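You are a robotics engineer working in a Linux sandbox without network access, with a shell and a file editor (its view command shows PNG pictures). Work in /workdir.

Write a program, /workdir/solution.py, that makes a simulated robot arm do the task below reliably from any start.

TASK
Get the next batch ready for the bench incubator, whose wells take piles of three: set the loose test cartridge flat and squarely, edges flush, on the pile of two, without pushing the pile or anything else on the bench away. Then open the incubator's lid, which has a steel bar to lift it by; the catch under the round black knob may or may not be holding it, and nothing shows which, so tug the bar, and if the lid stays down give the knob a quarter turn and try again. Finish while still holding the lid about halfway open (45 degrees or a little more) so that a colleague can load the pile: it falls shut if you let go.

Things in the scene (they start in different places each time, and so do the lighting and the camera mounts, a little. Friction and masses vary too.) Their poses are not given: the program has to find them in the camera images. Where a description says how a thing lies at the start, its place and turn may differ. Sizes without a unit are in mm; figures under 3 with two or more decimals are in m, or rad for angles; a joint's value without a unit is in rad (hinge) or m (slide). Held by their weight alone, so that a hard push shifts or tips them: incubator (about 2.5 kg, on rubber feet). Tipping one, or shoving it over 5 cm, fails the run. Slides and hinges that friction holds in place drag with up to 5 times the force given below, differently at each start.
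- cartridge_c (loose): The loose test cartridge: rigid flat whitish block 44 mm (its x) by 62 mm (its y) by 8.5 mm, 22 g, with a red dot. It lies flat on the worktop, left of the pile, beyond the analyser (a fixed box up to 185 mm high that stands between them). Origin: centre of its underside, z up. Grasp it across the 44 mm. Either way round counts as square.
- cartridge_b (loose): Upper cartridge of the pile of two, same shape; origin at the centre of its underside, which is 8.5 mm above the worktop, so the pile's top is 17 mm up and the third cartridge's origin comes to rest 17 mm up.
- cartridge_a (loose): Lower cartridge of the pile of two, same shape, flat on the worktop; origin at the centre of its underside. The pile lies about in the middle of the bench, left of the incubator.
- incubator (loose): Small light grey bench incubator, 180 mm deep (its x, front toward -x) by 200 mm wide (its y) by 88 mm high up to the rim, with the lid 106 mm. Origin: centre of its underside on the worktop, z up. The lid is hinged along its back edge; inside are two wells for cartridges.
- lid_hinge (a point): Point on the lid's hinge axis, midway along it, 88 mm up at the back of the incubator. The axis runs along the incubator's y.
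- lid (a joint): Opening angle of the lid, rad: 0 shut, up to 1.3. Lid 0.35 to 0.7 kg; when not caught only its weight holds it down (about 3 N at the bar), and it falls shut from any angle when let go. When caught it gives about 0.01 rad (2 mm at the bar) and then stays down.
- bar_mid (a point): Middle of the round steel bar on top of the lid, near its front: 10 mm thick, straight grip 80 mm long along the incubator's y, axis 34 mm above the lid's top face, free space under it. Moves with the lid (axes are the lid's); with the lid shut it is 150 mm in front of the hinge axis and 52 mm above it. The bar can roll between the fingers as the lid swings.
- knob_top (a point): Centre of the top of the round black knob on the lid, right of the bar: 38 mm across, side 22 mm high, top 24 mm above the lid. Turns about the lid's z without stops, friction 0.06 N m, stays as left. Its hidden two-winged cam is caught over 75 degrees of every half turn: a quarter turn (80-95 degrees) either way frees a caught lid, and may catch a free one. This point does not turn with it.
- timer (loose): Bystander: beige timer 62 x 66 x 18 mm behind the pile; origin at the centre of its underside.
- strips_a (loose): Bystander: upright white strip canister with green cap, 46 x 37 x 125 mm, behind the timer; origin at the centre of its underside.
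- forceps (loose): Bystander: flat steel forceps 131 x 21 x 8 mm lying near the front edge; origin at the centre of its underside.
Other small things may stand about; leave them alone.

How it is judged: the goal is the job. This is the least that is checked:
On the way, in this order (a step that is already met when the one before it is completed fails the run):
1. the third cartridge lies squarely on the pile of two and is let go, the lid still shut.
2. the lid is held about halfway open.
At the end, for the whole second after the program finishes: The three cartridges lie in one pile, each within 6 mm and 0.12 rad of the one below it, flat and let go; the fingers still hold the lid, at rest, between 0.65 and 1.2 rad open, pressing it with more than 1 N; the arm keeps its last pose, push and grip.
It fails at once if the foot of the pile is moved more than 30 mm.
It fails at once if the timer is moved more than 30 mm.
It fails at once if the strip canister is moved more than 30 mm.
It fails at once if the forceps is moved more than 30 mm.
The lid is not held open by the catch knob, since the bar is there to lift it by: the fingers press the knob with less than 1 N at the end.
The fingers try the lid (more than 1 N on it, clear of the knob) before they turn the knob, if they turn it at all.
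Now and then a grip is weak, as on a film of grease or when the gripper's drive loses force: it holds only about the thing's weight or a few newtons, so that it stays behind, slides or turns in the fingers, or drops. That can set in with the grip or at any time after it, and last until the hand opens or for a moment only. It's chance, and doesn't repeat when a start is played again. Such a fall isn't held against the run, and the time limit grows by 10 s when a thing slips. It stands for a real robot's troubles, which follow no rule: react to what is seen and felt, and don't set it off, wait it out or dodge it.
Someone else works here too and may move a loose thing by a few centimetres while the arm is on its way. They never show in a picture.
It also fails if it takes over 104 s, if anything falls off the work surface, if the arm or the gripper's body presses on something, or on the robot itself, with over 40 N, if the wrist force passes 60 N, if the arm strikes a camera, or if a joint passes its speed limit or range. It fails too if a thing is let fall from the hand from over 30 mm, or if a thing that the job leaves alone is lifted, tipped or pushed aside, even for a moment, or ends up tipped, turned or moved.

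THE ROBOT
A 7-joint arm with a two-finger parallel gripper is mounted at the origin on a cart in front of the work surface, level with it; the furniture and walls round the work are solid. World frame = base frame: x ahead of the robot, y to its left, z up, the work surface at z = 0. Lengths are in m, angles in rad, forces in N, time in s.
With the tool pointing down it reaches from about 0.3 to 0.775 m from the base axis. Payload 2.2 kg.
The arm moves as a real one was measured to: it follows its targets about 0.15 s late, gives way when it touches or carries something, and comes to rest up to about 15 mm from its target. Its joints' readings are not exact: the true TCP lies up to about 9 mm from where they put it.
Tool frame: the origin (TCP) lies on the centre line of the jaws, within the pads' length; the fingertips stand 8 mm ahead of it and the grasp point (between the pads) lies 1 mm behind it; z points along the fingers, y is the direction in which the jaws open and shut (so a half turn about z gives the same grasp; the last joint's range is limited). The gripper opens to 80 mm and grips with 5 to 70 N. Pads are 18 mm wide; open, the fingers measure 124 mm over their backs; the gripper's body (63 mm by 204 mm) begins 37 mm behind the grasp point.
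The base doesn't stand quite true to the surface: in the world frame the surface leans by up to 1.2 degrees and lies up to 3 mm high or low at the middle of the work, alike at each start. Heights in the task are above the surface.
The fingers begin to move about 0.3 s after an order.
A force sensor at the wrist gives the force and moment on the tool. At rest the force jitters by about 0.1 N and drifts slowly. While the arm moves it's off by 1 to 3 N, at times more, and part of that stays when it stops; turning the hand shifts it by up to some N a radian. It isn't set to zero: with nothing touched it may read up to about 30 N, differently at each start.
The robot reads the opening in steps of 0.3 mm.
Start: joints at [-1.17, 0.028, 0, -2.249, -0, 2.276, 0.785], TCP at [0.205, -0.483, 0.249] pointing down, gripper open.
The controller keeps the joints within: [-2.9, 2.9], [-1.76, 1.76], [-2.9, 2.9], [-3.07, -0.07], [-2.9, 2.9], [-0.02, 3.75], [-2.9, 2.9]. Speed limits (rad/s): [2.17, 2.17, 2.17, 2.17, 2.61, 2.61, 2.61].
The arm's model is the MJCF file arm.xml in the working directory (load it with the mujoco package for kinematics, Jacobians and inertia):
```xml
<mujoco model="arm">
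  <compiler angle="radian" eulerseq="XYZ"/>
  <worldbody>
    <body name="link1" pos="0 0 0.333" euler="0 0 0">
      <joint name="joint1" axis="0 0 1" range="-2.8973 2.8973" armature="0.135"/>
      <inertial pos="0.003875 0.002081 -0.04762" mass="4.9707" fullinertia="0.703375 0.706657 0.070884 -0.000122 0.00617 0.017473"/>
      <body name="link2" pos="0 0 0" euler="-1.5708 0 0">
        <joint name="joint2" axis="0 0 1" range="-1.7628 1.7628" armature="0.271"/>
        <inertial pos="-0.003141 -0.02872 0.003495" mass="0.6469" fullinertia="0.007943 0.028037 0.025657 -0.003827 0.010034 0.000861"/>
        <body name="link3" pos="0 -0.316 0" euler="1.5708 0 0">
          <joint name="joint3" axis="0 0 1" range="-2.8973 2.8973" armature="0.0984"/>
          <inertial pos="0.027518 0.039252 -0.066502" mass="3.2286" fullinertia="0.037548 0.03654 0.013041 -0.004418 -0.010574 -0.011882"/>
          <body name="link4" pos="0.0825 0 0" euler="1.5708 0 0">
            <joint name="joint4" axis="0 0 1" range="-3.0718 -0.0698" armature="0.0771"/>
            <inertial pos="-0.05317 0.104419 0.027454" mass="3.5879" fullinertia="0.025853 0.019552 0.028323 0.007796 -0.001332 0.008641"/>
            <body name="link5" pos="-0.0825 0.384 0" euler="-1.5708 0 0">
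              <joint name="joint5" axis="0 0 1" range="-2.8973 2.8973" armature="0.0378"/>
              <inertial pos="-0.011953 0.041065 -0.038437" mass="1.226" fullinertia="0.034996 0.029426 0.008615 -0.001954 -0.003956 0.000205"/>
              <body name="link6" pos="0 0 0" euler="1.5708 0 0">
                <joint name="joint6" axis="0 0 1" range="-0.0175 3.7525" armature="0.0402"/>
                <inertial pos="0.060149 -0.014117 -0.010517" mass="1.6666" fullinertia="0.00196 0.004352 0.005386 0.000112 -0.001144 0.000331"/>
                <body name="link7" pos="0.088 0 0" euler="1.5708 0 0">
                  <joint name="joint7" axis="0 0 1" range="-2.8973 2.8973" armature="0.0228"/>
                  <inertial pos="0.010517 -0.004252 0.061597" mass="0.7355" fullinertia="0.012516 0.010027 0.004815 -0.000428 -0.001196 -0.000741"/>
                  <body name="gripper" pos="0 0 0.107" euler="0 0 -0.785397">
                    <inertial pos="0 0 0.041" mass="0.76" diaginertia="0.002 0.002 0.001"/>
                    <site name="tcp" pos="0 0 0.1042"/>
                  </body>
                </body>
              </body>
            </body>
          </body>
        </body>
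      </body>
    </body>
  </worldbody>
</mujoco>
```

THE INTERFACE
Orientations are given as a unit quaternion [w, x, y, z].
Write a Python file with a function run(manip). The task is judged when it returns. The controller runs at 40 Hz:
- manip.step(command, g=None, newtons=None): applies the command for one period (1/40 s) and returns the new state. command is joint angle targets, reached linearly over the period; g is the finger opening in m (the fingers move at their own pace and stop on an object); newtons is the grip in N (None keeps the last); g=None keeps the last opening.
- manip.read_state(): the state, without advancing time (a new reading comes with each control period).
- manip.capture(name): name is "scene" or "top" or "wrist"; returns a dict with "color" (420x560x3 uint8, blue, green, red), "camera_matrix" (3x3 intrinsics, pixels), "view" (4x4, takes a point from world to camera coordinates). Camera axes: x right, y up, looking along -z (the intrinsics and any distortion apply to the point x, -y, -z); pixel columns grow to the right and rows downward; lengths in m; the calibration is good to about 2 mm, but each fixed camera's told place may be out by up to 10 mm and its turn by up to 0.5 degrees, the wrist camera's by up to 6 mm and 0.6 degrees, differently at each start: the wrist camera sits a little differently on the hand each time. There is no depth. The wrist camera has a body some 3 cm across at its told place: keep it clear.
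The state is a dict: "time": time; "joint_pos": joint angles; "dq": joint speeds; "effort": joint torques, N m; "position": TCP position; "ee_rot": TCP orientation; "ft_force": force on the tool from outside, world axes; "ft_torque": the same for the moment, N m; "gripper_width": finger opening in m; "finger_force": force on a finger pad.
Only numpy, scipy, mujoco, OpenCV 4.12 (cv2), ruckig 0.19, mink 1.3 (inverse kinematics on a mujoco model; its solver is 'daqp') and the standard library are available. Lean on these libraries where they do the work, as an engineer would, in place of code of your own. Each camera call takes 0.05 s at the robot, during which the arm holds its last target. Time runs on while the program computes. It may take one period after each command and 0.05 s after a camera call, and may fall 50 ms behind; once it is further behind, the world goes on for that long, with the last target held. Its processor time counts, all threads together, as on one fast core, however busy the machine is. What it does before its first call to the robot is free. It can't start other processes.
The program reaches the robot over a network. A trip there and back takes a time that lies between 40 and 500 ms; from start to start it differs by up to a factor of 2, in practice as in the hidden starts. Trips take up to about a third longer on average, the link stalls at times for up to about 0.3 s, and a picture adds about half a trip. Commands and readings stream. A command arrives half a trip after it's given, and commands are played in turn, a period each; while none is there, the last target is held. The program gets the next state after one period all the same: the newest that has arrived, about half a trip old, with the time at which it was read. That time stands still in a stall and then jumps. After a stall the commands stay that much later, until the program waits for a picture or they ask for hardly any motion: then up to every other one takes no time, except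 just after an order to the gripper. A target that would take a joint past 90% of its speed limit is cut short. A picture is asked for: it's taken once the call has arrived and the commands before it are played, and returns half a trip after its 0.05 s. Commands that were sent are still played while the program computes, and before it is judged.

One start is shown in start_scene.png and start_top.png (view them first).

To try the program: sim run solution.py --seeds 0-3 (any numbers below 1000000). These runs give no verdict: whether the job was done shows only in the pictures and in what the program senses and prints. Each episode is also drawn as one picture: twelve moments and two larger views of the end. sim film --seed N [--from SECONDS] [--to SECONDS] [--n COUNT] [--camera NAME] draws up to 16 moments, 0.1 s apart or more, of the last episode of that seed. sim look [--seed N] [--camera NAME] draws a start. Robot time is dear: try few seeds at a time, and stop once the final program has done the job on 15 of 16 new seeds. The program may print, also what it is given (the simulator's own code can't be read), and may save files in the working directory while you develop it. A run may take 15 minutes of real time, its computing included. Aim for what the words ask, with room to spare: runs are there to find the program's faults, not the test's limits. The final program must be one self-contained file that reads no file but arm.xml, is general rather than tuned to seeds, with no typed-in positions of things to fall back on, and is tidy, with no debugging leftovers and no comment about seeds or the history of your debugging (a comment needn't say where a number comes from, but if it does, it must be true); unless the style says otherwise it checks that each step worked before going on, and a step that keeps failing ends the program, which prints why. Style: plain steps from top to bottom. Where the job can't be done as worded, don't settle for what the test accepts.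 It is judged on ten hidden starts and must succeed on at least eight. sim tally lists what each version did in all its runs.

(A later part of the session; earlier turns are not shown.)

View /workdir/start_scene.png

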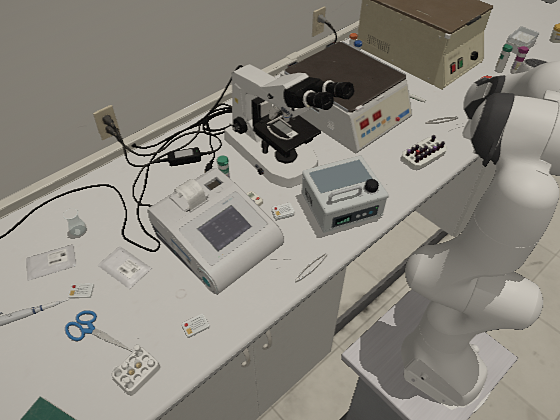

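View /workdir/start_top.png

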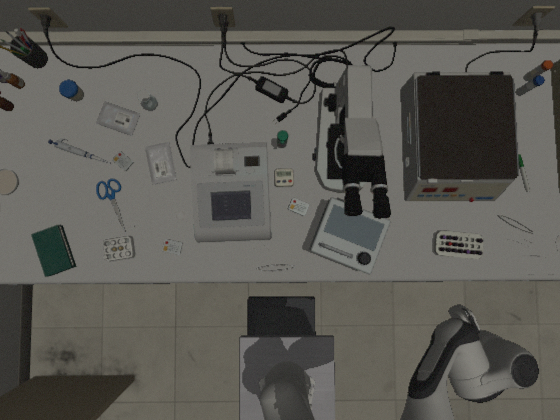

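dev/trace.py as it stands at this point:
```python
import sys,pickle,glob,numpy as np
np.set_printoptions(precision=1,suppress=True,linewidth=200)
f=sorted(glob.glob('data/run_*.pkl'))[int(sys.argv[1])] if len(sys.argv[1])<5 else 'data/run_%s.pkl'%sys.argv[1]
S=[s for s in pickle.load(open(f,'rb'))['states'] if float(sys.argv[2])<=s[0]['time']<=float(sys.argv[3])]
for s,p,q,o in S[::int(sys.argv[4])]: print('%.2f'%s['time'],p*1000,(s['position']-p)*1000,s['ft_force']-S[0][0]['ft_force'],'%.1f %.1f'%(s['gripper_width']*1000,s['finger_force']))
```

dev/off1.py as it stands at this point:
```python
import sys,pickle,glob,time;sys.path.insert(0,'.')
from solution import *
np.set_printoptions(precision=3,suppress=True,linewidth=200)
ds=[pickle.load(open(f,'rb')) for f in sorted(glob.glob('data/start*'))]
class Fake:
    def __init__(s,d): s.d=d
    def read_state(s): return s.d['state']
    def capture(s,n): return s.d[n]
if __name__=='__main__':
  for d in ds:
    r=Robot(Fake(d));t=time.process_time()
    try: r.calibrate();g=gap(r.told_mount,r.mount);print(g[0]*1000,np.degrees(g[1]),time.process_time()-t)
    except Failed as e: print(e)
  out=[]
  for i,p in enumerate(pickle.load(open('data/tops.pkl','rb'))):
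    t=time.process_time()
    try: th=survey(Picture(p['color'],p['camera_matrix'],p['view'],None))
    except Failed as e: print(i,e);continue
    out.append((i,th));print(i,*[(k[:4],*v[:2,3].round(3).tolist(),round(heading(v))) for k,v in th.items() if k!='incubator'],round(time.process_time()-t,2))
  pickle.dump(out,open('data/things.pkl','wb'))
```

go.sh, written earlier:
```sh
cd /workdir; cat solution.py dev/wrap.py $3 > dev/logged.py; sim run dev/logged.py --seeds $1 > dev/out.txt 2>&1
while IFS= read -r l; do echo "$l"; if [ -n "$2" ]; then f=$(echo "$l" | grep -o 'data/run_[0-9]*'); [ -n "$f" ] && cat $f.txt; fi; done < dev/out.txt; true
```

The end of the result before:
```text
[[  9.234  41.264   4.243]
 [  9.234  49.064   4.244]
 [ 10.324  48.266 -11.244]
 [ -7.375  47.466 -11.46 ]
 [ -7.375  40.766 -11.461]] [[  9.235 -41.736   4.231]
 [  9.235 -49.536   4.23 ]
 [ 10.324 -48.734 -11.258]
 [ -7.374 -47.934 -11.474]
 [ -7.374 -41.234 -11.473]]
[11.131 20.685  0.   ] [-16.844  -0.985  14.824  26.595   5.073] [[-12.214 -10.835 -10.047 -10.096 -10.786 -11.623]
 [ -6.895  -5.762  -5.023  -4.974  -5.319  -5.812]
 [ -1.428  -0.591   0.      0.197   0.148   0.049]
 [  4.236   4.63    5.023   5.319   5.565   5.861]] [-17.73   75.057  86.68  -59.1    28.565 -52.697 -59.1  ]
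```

```bash
cd /workdir; sed -i 's/^PAD = np.array.*/PAD = np.array([(9.2, 41.5, 4.2), (9.2, 49.3, 4.2), (10.3, 48.5, -11.2), (-7.4, 47.7, -11.5), (-7.4, 41, -11.5)])/' solution.py; bash dev/go.sh 1-3 v
```

```text
seed 1: ran (78.36 s, 1.21 s of it while the program computed)
  peaks (forces smoothed over 0.04 s; joint_speed as a share of its limit): {'wrist_N': 11.44, 'joint_speed': 0.66}
  printed:
    cartridge set down: off by [-0.8 -0.1  0.4] mm, 0.3 degrees
    the lid is caught; turning the knob
    holding the lid at 48 degrees
    log data/run_1799220983124
  0.2 p0 calibrate  [[4.2 2.9 0.5] [-0.   0.1 -0.2]]
  0.5 p1 survey loose[[544.  446.    8.5] [ 0.  0. 10.]] pile[[442.  40.  17.] [ 0.  0. 10.]] lid[[ 515.9 -181.3  106. ] [ 0.  0. -8.]] 
  0.5 p1 choose_grasp [[ -0.  -16.    3.8] [180. -22.  90.]] [[544.  446.    8.5] [ 0.  0. 10.]] [[442.  40.  17.] [ 0.  0. 10.]] 
  4.8 p1 travel False 
  5.5 p2 see_cartridges [[454.8  23.9  21.6] [-0.  -0.   9.1]] 
  6.2 p2 travel False 
  6.9 p3 see_cartridges [[454.8  22.3  21. ] [-0.  0.  9.]] 
 10.2 p5 settle  err [-0.   0.3  0.2] [ 0.8 -0.3  0.3] F [-0.8 -4.9 -2.8] w 79.9 ff 0.0 trim [ 0.3 -1.6  0.   0.3  0.6  0.1  0.1]
 10.2 p5 see_cartridges [[453.8  23.3  22.2] [-0.  -0.   9.2]] 
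 10.8 p5 rehearse [[-0.9  1.2  1.2] [0.  0.  0.2]] 
 13.7 p5 travel False 
 14.4 p6 see_cartridges [[557.1 431.8  12.4] [ 0.  -0.   3.4]] 
 17.4 p6 travel False 
 19.6 p9 settle  err [-0.4 -0.1 -0.5] [2.1 6.1 0.2] F [ 1.7 -2.4  0.1] w 61.9 ff 0.0 trim [-0.3 -1.6 -1.6  0.4  0.7  0.1  0.1]
 19.6 p9 see_cartridges [[554.4 433.   14.6] [-0.  -0.   3.6]] 
 21.6 p11 settle  err [ 0.2 -0.2 -0.5] [-0.4  0.4  1.6] F [-0.3  0.   0.3] w 61.9 ff 0.0 trim [-0.2 -1.9 -1.8  0.3  0.7  0.1  0.1]
 22.9 p11 touch_down False err [-1.3 -0.9  0.1] [ 0.5  4.6 -1.9] F [0.5 0.5 0. ] w 61.9 ff 0.0
 23.8 p11 jaws 0.0433 err [-0.9 -0.6  0.5] [ 0.7  3.3 -1.2] F [0.1 0.6 0.1] w 43.3 ff 20.0
 25.1 p12 see_cartridges [[552.9 435.2  32.8] [0.8 0.2 3.5]] 
 25.1 p12 see_held [[12.3  0.4  9.7] [158.   -0.2  89.5]] 
 25.1 p12 pick_up [[12.3  0.4  9.7] [158.   -0.2  89.5]] 
 30.7 p12 travel False 
 31.4 p13 see_cartridges [[454.7  22.4  20.7] [-0.  0.  9.]] 
 33.2 p14 see_cartridges [[451.5  20.2  55.7] [   0.4   -0.2 -170.8]] 
 33.2 p14 see_held [[12.2  0.2  9.6] [158.   -0.2  89.4]] 
 36.0 p17 settle  err [-0.4  0.2  0.2] [ 0.6  0.2 -0.8] F [-1.7  2.5 -0.2] w 43.3 ff 20.0 trim [-0.2 -1.3  0.2  0.3  0.6  0.1  0.1]
 36.0 p17 see_cartridges [[453.3  23.4  38.5] [  -0.1   -0.  -170.8]] 
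 36.0 p17 see_held [[12.2  0.2  9.6] [158.   -0.2  89.4]] 
 37.7 p17 touch_down True err [-0.4  0.1  2.9] [ 2.4 -1.5 -0.9] F [-0.2 -0.1  2.5] w 43.3 ff 20.0
 38.6 p17 jaws 0.0554 err [-0.5 -0.2  0.3] [ 0.8  0.7 -0.8] F [ 0.7 -0.1 -0. ] w 55.4 ff 0.0
 41.0 p18 see_cartridges [[453.9  22.1  29.5] [  -0.     0.  -170.7]] 
 42.6 p18 travel False 
 43.2 p19 see_lid [[ 525.8 -200.1  116.9] [-1.3 -0.4 -6. ]] 
 43.2 p19 choose_bar_grasp [[-59.2  52.3  32.4] [180.  38.  90.]] 
 45.1 p19 travel False 
 47.5 p21 settle  err [ 0.4  1.  -0. ] [ 1.1 -0.8  1.7] F [ 0.6  1.2 -2.3] w 36.0 ff 0.0 trim [ 0.5 -1.6  0.4  0.7 -0.6 -0.2  0. ]
 48.6 p21 jaws 0.0093 err [0.9 1.  0.1] [-1.1 -0.3  2.8] F [ 0.9 -0.5 -0.8] w 9.3 ff 20.0
 50.5 p21 tug caught err [ -3.    1.3 -10.3] [-0.7  3.   7.8] F [ -0.4  -1.  -10.4] w 9.3 ff 20.0
 52.2 p21 jaws 0.036 err [1.  0.7 0. ] [-0.9  0.7  0.9] F [0.3 0.3 0.3] w 36.0 ff 0.0
 54.9 p21 travel False 
 59.1 p25 settle  err [-0.7  0.3 -0.4] [ 0.8  0.9 -0.4] F [ 1.7 -0.7  1.5] w 59.9 ff 0.0 trim [-0.1 -1.4  0.3  0.3  0.6 -0.3  0. ]
 60.0 p25 jaws 0.0374 err [-0.3  0.  -0.3] [ 0.  -1.4 -1.1] F [ 3.2 -1.7 -3. ] w 37.4 ff 29.9
 63.0 p25 jaws 0.054 err [-4.1  0.2 -0.1] [ 3.4 -0.2 -3.6] F [-2.5 -1.2 -0.1] w 54.0 ff 0.0
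 63.8 p25 turn_knob None 
 65.5 p25 travel False 
 68.6 p28 settle  err [0.2 0.1 0.5] [-0.3 -0.4  0. ] F [-1.4  0.9 -1.3] w 36.0 ff 0.0 trim [ 0.2 -1.4 -0.2  0.6 -0.6 -0.3  0. ]
 69.8 p28 jaws 0.0093 err [0.7 0.1 0.5] [-0.2 -1.5  1.4] F [-2.6  0.5  1.8] w 9.3 ff 20.0
 72.2 p28 tug free err [-2.8  0.3 -7.4] [-4.7  4.3  6.1] F [-1.9  1.  -5.4] w 9.3 ff 20.0
 76.9 p28 lift_lid True err [-6.5 -0.8  2.2] [-18.5   9.3   0.1] F [-4.9  1.3  1.9] w 9.0 ff 20.0
seed 2: ran (69.93 s, 0.92 s of it while the program computed)
  peaks (forces smoothed over 0.04 s; joint_speed as a share of its limit): {'wrist_N': 18.97, 'joint_speed': 0.62}; upsets: ['cartridge_c was moved 19 mm at 11.3 s']
  printed:
    cartridge set down: off by [ 0.2 -0.5  0.2] mm, -0.0 degrees
    the lid is caught; turning the knob
    holding the lid at 48 degrees
    log data/run_1799220974329
  0.3 p0 calibrate  [[-1.4  4.4  2.3] [-0.  -0.2  0.5]]
  0.6 p1 survey loose[[458.  412.    8.5] [ 0.  0. 30.]] pile[[558. -48.  17.] [  0.   0. -20.]] lid[[ 503.9 -234.7  106. ] [  0.   0. -24.]] 
  0.6 p1 choose_grasp [[0.  0.  2.7] [180. -12.  90.]] [[458.  412.    8.5] [ 0.  0. 30.]] [[558. -48.  17.] [  0.   0. -20.]] 
  4.4 p1 travel False 
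  5.1 p2 see_cartridges [[555.3 -50.4  25.7] [ -0.   -0.  -20.7]] 
  8.3 p4 settle  err [ 0.5  0.2 -0.2] [ 0.4 -1.2  0.1] F [ -1.3  -1.9 -11.2] w 79.9 ff 0.0 trim [ 0.3 -1.7 -0.4  0.5  0.6  0.   0. ]
  8.3 p4 see_cartridges [[555.4 -53.6  25.6] [ -0.   -0.  -20.9]] 
  9.0 p4 rehearse [[ 1.2 -3.  -0.1] [ 0.   0.  -0.2]] 
 12.1 p4 travel False 
 12.8 p5 see_cartridges [[477.  400.7  11.6] [ 0.  -0.  30.6]] 
 13.8 p5 travel False 
 14.6 p6 settle  err [ 0.3 -0.9 -0. ] [-5.3 -4.4  0.2] F [-0.3 -0.4  0.1] w 61.9 ff 0.0 trim [ 0.3 -1.7 -0.4  0.5  0.6  0.   0. ]
 14.6 p6 see_cartridges [[474.3 401.   13.1] [-0.  -0.  30.6]] 
 15.9 p7 settle  err [ 0.4 -0.6 -0.2] [-5.6 -3.9  0.7] F [-0.1 -0.1  0. ] w 61.9 ff 0.0 trim [ 0.3 -1.7 -0.4  0.5  0.6  0.   0. ]
 17.1 p7 touch_down False err [-0.4 -1.7  0.4] [-7.  -1.2  1. ] F [-0.2  0.1 -0.3] w 61.9 ff 0.0
 18.1 p7 jaws 0.0436 err [-0.1 -1.4  0.6] [-6.4 -1.8  0.8] F [-0.1  0.1 -0.3] w 43.6 ff 20.0
 19.4 p8 see_cartridges [[472.4 403.3  32.5] [ 0.2 -0.  30.5]] 
 19.4 p8 see_held [[ 1.2 -0.2  3.4] [168.   -0.   89.9]] 
 19.4 p8 pick_up [[ 1.2 -0.2  3.4] [168.   -0.   89.9]] 
 23.5 p8 travel False 
 24.1 p9 see_cartridges [[555.4 -50.7  25.6] [ -0.   -0.  -20.7]] 
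 26.1 p10 see_cartridges [[553.7 -55.6  59.8] [ -0.6  -0.3 -21. ]] 
 26.1 p10 see_held [[ 1.2 -0.1  3.3] [168.   -0.   89.9]] 
 28.9 p13 settle  err [0.1 0.2 0.2] [ 1.2 -0.2 -0.6] F [ 0.6  0.4 -0.1] w 43.6 ff 20.0 trim [-0.2 -1.6  0.2  0.4  0.6  0.1  0.1]
 28.9 p13 see_cartridges [[555.7 -53.7  42.4] [  0.1  -0.  -20.9]] 
 28.9 p13 see_held [[ 1.2 -0.1  3.3] [168.   -0.   89.9]] 
 30.6 p13 touch_down False err [-0.7  0.1  1.6] [ 1.3 -0.4 -0.5] F [-0.4  0.1  1.2] w 43.6 ff 20.0
 31.8 p13 touch_down True err [-0.7  0.1  5.5] [ 3.1 -2.  -0.4] F [-1.9  0.1  4.8] w 43.6 ff 20.0
 32.8 p13 jaws 0.0557 err [-0.2 -0.1  0.5] [ 1.2 -0.8 -0.5] F [-0.5  0.3  0.2] w 55.7 ff 0.0
 35.3 p14 see_cartridges [[555.4 -51.2  34.3] [ -0.   -0.  -20.7]] 
 36.9 p14 travel False 
 37.6 p15 see_lid [[ 500.8 -239.4  117.9] [ -0.9  -1.2 -21.4]] 
 37.6 p15 choose_bar_grasp [[-58.9   9.4  32.3] [168.7 -27.5  95.3]] 
 39.2 p15 travel False 
 40.9 p16 settle  err [ 0.2  0.3 -0.6] [-1.3  0.4 -0.2] F [-0.6  0.2 -0.1] w 36.0 ff 0.0 trim [-0.2 -1.6  0.2  0.4  0.6  0.1  0.1]
 42.0 p16 jaws 0.0093 err [-3.8  2.  -1.6] [ 0.7  4.2 -1.5] F [-3.3  1.4  0.2] w 9.3 ff 20.0
 43.7 p16 tug caught err [-6.3  3.  -9.5] [ 3.5  5.4 -5.9] F [-2.6  0.5 -9. ] w 9.3 ff 20.0
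 45.4 p16 jaws 0.036 err [-3.2  0.8 -1.4] [-1.7  3.  -1.5] F [ 0.1 -0.   0.3] w 36.0 ff 0.0
 47.6 p16 travel False 
 51.8 p20 settle  err [-0.7  0.1 -0.2] [ 1.8  3.  -0.2] F [ 1.2 -0.1  0.2] w 59.9 ff 0.0 trim [ 0.4 -1.4 -0.4  0.3 -0.6 -0.1  0.1]
 52.8 p20 jaws 0.0374 err [-0.7  0.1 -0.1] [ 1.5  2.6 -0.2] F [ 0.   0.  -0.5] w 37.4 ff 29.9
 55.9 p20 jaws 0.054 err [-2.7  0.6 -0.4] [-2.8  7.3 -0.5] F [-1.3 -0.3  0.1] w 54.0 ff 0.0
 56.7 p20 turn_knob None 
 58.2 p20 travel False 
 60.5 p22 settle  err [-0.4 -0.5  0.4] [ 1.2  0.3 -0. ] F [-1.2 -0.  -0. ] w 36.0 ff 0.0 trim [-0.1 -1.8 -0.3  0.6  0.6  0.1  0.1]
 61.7 p22 jaws 0.0093 err [-4.3  1.1 -0.5] [ 1.7  2.8 -1.8] F [-1.2  0.  -2.5] w 9.3 ff 20.0
 63.7 p22 tug free err [-6.2  1.9 -5.3] [ 8.6  1.2 -6.1] F [-4.6  0.2 -2.5] w 9.3 ff 20.0
 68.4 p22 lift_lid True err [-5.9  0.   3.1] [11.8 -7.5 -7.1] F [-5.5 -0.8  2.6] w 9.0 ff 19.9
seed 3: ran (71.75 s, 0.55 s of it while the program computed)
  peaks (forces smoothed over 0.04 s; joint_speed as a share of its limit): {'wrist_N': 10.79, 'joint_speed': 0.5}; upsets: ['cartridge_c was moved 25 mm at 10.4 s']
  printed:
    cartridge set down: off by [ 0.1 -0.5  0.1] mm, -0.4 degrees
    the lid is caught; turning the knob
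    holding the lid at 48 degrees
    log data/run_1799220972945
  0.2 p0 calibrate  [[-0.   0.8 -1.6] [-0.   0.1 -0.3]]
  0.6 p1 survey loose[[510.  438.    8.5] [ 0.  0. 60.]] pile[[ 456. -120.   17.] [  0.   0. -10.]] lid[[ 475.  -355.6  106. ] [  0.    0.  -17.7]] 
  0.6 p1 choose_grasp [[0. 0. 1.] [180.   0.  90.]] [[510.  438.    8.5] [ 0.  0. 60.]] [[ 456. -120.   17.] [  0.   0. -10.]] 
  4.1 p1 travel False 
  4.8 p2 see_cartridges [[ 458.6 -114.6   22.9] [ -0.    0.  -16.8]] 
  7.9 p4 settle  err [-0.2 -0.5  0.3] [ 0.6 -1.2 -0.6] F [ 2.7 -0.6  0. ] w 79.9 ff 0.0 trim [-0.1 -1.6 -0.7  0.3  0.1  0.   0.1]
  7.9 p4 see_cartridges [[ 459.6 -112.6   25.4] [ -0.   -0.  -16.5]] 
  8.5 p4 rehearse [[0.4 2.2 2.6] [0.  0.  0.3]] 
 11.8 p4 travel False 
 12.4 p5 see_cartridges [[507.2 466.3  10.2] [-0.   0.  55.4]] 
 13.6 p5 travel False 
 14.3 p6 settle  err [ 0.  -0.2 -0.8] [-4.2 -6.8 -2.5] F [ 0.4 -0.2  0. ] w 61.9 ff 0.0 trim [-0.1 -1.6 -0.7  0.3  0.1  0.   0.1]
 14.3 p6 see_cartridges [[504.7 468.6  13.1] [-0.  -0.  55.8]] 
 16.4 p8 settle  err [-0.6  0.2  0. ] [ 0.2 -0.1  0.6] F [-0.3 -0.5 -0. ] w 61.9 ff 0.0 trim [-0.3 -1.8  0.1  0.7  0.1 -0.   0. ]
 17.6 p8 touch_down False err [-1.4 -0.6  0.1] [-2.4  2.9  0.6] F [0.5 0.3 0. ] w 61.9 ff 0.0
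 18.5 p8 jaws 0.0436 err [-1.  -0.2  0.5] [-1.6  2.   0.6] F [0.6 0.3 0.2] w 43.6 ff 20.0
 19.8 p9 see_cartridges [[504.2 469.1  32.2] [ 0.   0.2 56.1]] 
 19.8 p9 see_held [[0.  0.1 1.2] [180.    0.   89.7]] 
 19.8 p9 pick_up [[0.  0.1 1.2] [180.    0.   89.7]] 
 24.2 p9 travel False 
 24.8 p10 see_cartridges [[ 458.7 -114.7   23.1] [ -0.    0.  -16.8]] 
 26.2 p11 see_cartridges [[ 459.2 -111.    59.4] [  0.2   0.2 -16.3]] 
 26.2 p11 see_held [[-0.   0.2  1.2] [180.    0.   89.7]] 
 29.1 p14 settle  err [ 0.  -0.1 -0.1] [-0.1  0.1 -0.6] F [-0.   0.9 -0.2] w 43.6 ff 20.0 trim [ 0.3 -1.8 -0.5  0.4  0.1  0.2  0.1]
 29.1 p14 see_cartridges [[ 459.8 -112.7   42.1] [ -0.   -0.  -16.6]] 
 29.1 p14 see_held [[-0.   0.2  1.2] [180.    0.   89.7]] 
 30.7 p14 touch_down False err [-1.   0.1  1.5] [-0.2 -0.3 -0.3] F [ 0.  -0.2  0.2] w 43.6 ff 20.0
 31.9 p14 touch_down True err [-0.2 -0.1  4.8] [-1.1 -3.9 -0.3] F [-0.8 -0.1  3.8] w 43.6 ff 20.0
 32.8 p14 jaws 0.0557 err [-0.6  0.   1.3] [-0.4 -1.  -0.3] F [-0.1 -0.1  0.8] w 55.7 ff 0.0
 35.0 p15 see_cartridges [[ 458.7 -115.2   31.7] [ -0.    0.  -17.2]] 
 36.6 p15 travel False 
 37.2 p16 see_lid [[ 476.7 -352.1  117.5] [ -1.3   0.1 -17.7]] 
 37.2 p16 choose_bar_grasp [[-58.9  28.5  32. ] [170.   0.  90.]] 
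 38.4 p16 travel False 
 41.5 p19 settle  err [-0.1  0.3  0.7] [ 0.2 -0.5  0.2] F [-0.1  0.   0.1] w 36.0 ff 0.0 trim [-0.1 -1.7  0.3  0.5  0.6  0.1 -0. ]
 42.7 p19 jaws 0.0093 err [-0.1  0.3  0.7] [ 0.  -0.4  1.2] F [ 0.8 -0.5 -0.4] w 9.3 ff 20.0
 44.7 p19 tug caught err [ -4.1   1.4 -10.2] [10.4  8.   1.1] F [ -1.   -2.6 -10.2] w 9.3 ff 20.0
 46.4 p19 jaws 0.036 err [-0.6  0.2  0. ] [2.7 2.4 0.8] F [ 0.1 -0.2  0.1] w 36.0 ff 0.0
 48.4 p19 travel False 
 53.4 p24 settle  err [ 0.  -0.2  0. ] [-0.   0.2 -1. ] F [0.2 0.2 0.3] w 59.9 ff 0.0 trim [-0.2 -1.9 -0.3  0.6 -0.6  0.1  0.1]
 54.3 p24 jaws 0.0374 err [-0.4  0.3  0.1] [ 0.1  0.6 -0.6] F [0.  1.3 1. ] w 37.4 ff 30.0
 57.5 p24 jaws 0.054 err [-0.9  0.1 -0.2] [-4.6  5.5  0. ] F [ 0.4 -0.8  0.2] w 54.0 ff 0.0
 58.3 p24 turn_knob None 
 59.7 p24 travel False 
 62.1 p26 settle  err [ 0.2 -0.2  0.7] [-0.5 -0.8  0.1] F [-0.1 -0.1 -0.2] w 36.0 ff 0.0 trim [ 0.3 -2.   0.2  0.6  0.6  0.1 -0. ]
 63.3 p26 jaws 0.0093 err [-0.   0.   0.7] [-0.3 -0.5  1.3] F [-2.3 -0.6  0.1] w 9.3 ff 20.0
 65.5 p26 tug free err [-3.   0.9 -6.6] [8.7 3.6 0.9] F [-2.8 -3.6 -5.8] w 9.3 ff 20.0
 70.3 p26 lift_lid True err [-7.4  1.5  1.6] [15.5  0.5 -0.8] F [-5.2 -0.6  2.1] w 9.3 ff 20.0
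seed 1 drawn, picture: /workdir/pics/film_20_1.png
seed 2 drawn, picture: /workdir/pics/film_20_2.png
seed 3 drawn, picture: /workdir/pics/film_20_3.png
3 run
```

```bash
cd /workdir; cat > dev/peaks.py <<'E'
import sys,pickle,glob,numpy as np
np.set_printoptions(precision=1,suppress=True,linewidth=200)
for f in sorted(glob.glob('data/run_*.pkl'))[-int(sys.argv[1]):]:
    S=pickle.load(open(f,'rb'))['states'];F=np.array([s[0]['ft_force'] for s in S]);d=np.linalg.norm(F[12:]-F[:-12],axis=1);print(f);i=0
    while i<len(d):
        if d[i]>6.5: j=i+d[i:i+20].argmax();print('  ',round(S[j+12][0]['time'],1),S[j+12][1]*1000,F[j+12]-F[j],round(S[j+12][0]['gripper_width']*1000));i+=40
        i+=1
E
python3 dev/peaks.py 3; python3 dev/trace.py 1799220974329 41.2 44.5 5;python3 dev/trace.py 1799220974329 52.6 56 6
cat > dev/fric.py <<'E'
import sys;sys.path.insert(0,'dev')
from off1 import *
m=mujoco.MjModel.from_xml_path('arm.xml');d=mujoco.MjData(m);np.set_printoptions(precision=2)
for f in sorted(glob.glob('data/run_*.pkl')):
    S=[s[0] for s in pickle.load(open(f,'rb'))['states']];T=[]
    for s in S: d.qpos[:]=s['joint_pos'];mujoco.mj_forward(m,d);T.append(s['effort']-d.qfrc_bias)
    T=np.array(T);dq=np.array([s['dq'] for s in S]);free=np.array([s['gripper_width']>.041 or 0.02<s['gripper_width']<.0365 for s in S])&(abs(dq).max(1)<.25)
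    hi,lo=[np.array([np.median(T[free&(k*dq[:,j]>.006)&(k*dq[:,j]<.06),j]) for j in range(7)]) for k in(1,-1)];print((hi-lo)/2,(hi+lo)/2)
E
python3 dev/fric.py
```

View /workdir/pics/film_20_1.png

```text
data/run_1799220972945.pkl
   45.5 [ 429.3 -307.   149.5] [-2.1  5.4 13.9] 9
   56.1 [ 410.7 -392.8  132.5] [ 2.5 -3.8 -6.1] 37
   63.0 [ 429.3 -307.   149.5] [-10.3   4.    3.7] 10
data/run_1799220974329.pkl
   41.8 [ 449.4 -209.1  150.2] [-17.8   5.6  13. ] 13
   44.6 [ 449.4 -209.1  150.2] [1.1 0.4 9.1] 9
   53.7 [ 430.3 -276.7  132.9] [-3.6  4.4  6.7] 37
   55.2 [ 430.3 -276.7  132.9] [ 6.4  1.7 -4.6] 37
   61.7 [ 449.4 -209.1  150.2] [ 9.2 -2.6 -6.8] 9
data/run_1799220983124.pkl
   4.7 [473.  -26.2  99.9] [ 4.  -4.7 -2.1] 80
   12.1 [380.  199.1 110. ] [ 1.3  5.9 -3.3] 80
   48.4 [ 472.4 -141.9  149.3] [ 9.7 -2.  -9.1] 10
   51.3 [ 472.4 -141.9  149.3] [-1.   2.8 13.5] 9
   59.8 [ 469.4 -251.1  131.9] [ 5.2 -3.6 -5.5] 38
   69.8 [ 472.4 -141.9  149.3] [-8.1  2.2  7. ] 9
41.21 [ 449.4 -209.1  150.2] [ 0.2  0.3 -0.6] [0. 0. 0.] 36.0 0.0
41.36 [ 449.4 -209.1  150.2] [ 0.2  0.3 -0.6] [-0.   0.1 -0.1] 36.0 0.0
41.47 [ 449.4 -209.1  150.2] [ 0.2  0.3 -0.6] [-0.   0.2 -0.1] 36.0 0.0
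41.59 [ 449.4 -209.1  150.2] [ 0.2  0.3 -0.6] [ 0.   0.  -0.1] 30.4 0.0
41.73 [ 449.4 -209.1  150.2] [-0.2  0.5 -0.9] [-16.5   6.3  10.9] 17.0 8.3
41.85 [ 449.4 -209.1  150.2] [-3.8  2.  -1.5] [-2.3  0.9 -2.1] 9.3 20.0
41.98 [ 449.4 -209.1  150.2] [-3.8  2.  -1.6] [-3.2  1.4  0.5] 9.3 20.0
42.10 [ 449.4 -209.2  150.2] [-3.8  2.  -1.6] [-3.3  1.5  0.4] 9.3 20.0
42.21 [ 449.7 -209.3  151.2] [-4.1  2.1 -2.6] [-3.2  1.4  0.4] 9.3 20.0
42.35 [ 450.1 -209.4  152.2] [-4.4  2.3 -3.6] [-3.2  1.5  0.4] 9.3 20.0
42.48 [ 450.4 -209.5  153.3] [-4.8  2.4 -4.7] [-3.6  1.5  0.2] 9.3 20.0
42.61 [ 450.8 -209.7  154.4] [-5.1  2.6 -5.7] [-3.5  0.4 -1.4] 9.3 20.0
42.73 [ 451.1 -209.8  155.4] [-5.4  2.8 -6.7] [-4.1  0.4 -2.1] 9.3 20.0
42.85 [ 451.5 -210.   156.5] [-5.7  2.9 -7.6] [-4.9  0.2 -2.1] 9.3 20.0
42.97 [ 451.9 -210.1  157.5] [-5.9  2.9 -7.9] [-4.9 -0.2 -2.1] 9.3 20.0
43.10 [ 452.3 -210.3  158.5] [-5.9  2.9 -7.8] [-3.9  0.1 -4.9] 9.3 20.0
43.23 [ 452.6 -210.4  159.6] [-6.3  3.1 -8.9] [-3.8  0.2 -5.3] 9.3 20.0
43.34 [ 453.  -210.6  160.6] [-6.7  3.2 -9.8] [-3.8  0.4 -6.3] 9.3 20.0
43.48 [ 453.1 -210.6  160.8] [-6.7  3.2 -9.9] [-3.1  0.4 -7.7] 9.3 20.0
43.60 [ 453.1 -210.6  160.8] [-6.6  3.1 -9.7] [-2.5  0.3 -8.8] 9.3 20.0
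43.73 [ 453.1 -210.6  160.8] [-6.1  2.9 -9.2] [-2.4  0.5 -8.8] 9.3 20.0
43.80 [ 452.3 -210.3  158.5] [-5.2  2.6 -6.9] [-2.2  0.4 -8.9] 9.3 20.0
43.80 [ 450.7 -209.7  153.9] [-3.6  1.9 -2.3] [-2.2  0.4 -8.9] 9.3 20.0
44.09 [ 449.5 -209.2  150.5] [-2.4  1.5  1.1] [-2.1  0.3 -8.9] 9.3 20.0
44.22 [ 449.4 -209.1  150.2] [-2.3  1.4  1.5] [-2.4  0.3 -8.9] 9.3 20.0
44.35 [ 449.4 -209.1  150.2] [-3.1  1.8  0.4] [-2.1  0.6 -3.4] 9.3 20.0
44.48 [ 449.4 -209.1  150.2] [-3.3  1.9  0.1] [-2.2  0.7 -1.6] 9.3 20.0
52.60 [ 430.3 -276.7  132.9] [-0.7  0.1 -0.1] [0. 0. 0.] 37.4 29.9
52.75 [ 430.3 -276.7  132.9] [-0.7  0.1 -0.1] [ 0.2  0.2 -0.1] 37.4 29.9
52.91 [ 430.3 -276.7  132.9] [-0.7  0.1 -0.1] [ 0.2 -0.  -0.2] 37.4 29.9
53.05 [ 430.3 -276.7  132.9] [-0.7  0.1 -0.1] [ 0.2 -0.  -0.1] 37.4 29.9
53.20 [ 430.3 -276.7  132.9] [-0.7  0.1 -0.1] [ 0.1 -0.1 -0.1] 37.4 29.9
53.36 [ 430.3 -276.7  132.9] [-0.7  0.1 -0.1] [-0.7  0.   0.3] 37.4 29.9
53.50 [ 430.3 -276.7  132.9] [-0.7  0.1 -0.2] [-1.5  0.9  0.8] 37.4 29.9
53.65 [ 430.3 -276.7  132.9] [-0.8  0.2 -0.3] [-3.5  4.1  5.5] 37.4 29.9
53.78 [ 430.3 -276.7  132.9] [-1.   0.4 -0.3] [-2.7  4.7  4.9] 37.4 29.9
53.95 [ 430.3 -276.7  132.9] [-1.3  0.5 -0.3] [-4.8  3.4  6.3] 37.4 29.9
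54.10 [ 430.3 -276.7  132.9] [-1.7  0.6 -0.3] [-5.   3.1  6.4] 37.4 29.8
54.25 [ 430.3 -276.7  132.9] [-2.   0.6 -0.3] [-5.4  2.5  6.3] 37.4 29.8
54.37 [ 430.3 -276.7  132.9] [-2.3  0.6 -0.3] [-5.6  2.3  7.1] 37.4 29.8
54.55 [ 430.3 -276.7  132.9] [-2.7  0.4 -0.3] [-7.   2.9  7.6] 37.4 29.7
54.69 [ 430.3 -276.7  132.9] [-2.9  0.4 -0.4] [-2.   0.1  2.8] 37.4 29.9
54.84 [ 430.3 -276.7  132.9] [-3.   0.2 -0.4] [-3.6  0.9  3.5] 37.4 29.9
55.00 [ 430.3 -276.7  132.9] [-3.   0.2 -0.4] [-3.4  0.9  3.3] 37.4 29.9
55.15 [ 430.3 -276.7  132.9] [-3.   0.2 -0.4] [-4.1  0.7  3.3] 37.4 29.9
55.30 [ 430.3 -276.7  132.9] [-2.6  0.6 -0.4] [-2.3 -0.   0.8] 37.4 20.0
55.45 [ 430.3 -276.7  132.9] [-2.6  0.6 -0.4] [-1.8  0.   0.4] 37.4 20.0
55.60 [ 430.3 -276.7  132.9] [-2.7  0.6 -0.4] [-1. -0.  0.] 46.0 0.0
55.74 [ 430.3 -276.7  132.9] [-2.7  0.6 -0.4] [-1.2 -0.   0.2] 53.6 0.0
55.86 [ 430.3 -276.7  132.9] [-2.7  0.6 -0.4] [-1.1 -0.1  0.5] 54.0 0.0
[0.76 1.48 0.76 0.91 0.8  0.93 0.5 ] [ 0.29 -1.58 -0.02  0.18 -0.01  0.08 -0.  ]
[0.94 1.37 0.87 1.14 0.78 0.9  0.5 ] [ 0.26 -1.59 -0.03  0.39 -0.07  0.05 -0.  ]
[0.84 1.4  0.75 1.04 0.79 0.9  0.5 ] [ 0.37 -1.71  0.11  0.33 -0.02  0.04 -0.  ]
[0.83 1.45 1.26 0.94 0.82 0.9  0.49] [ 0.27 -1.67 -0.53  0.28 -0.01  0.09 -0.  ]
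```

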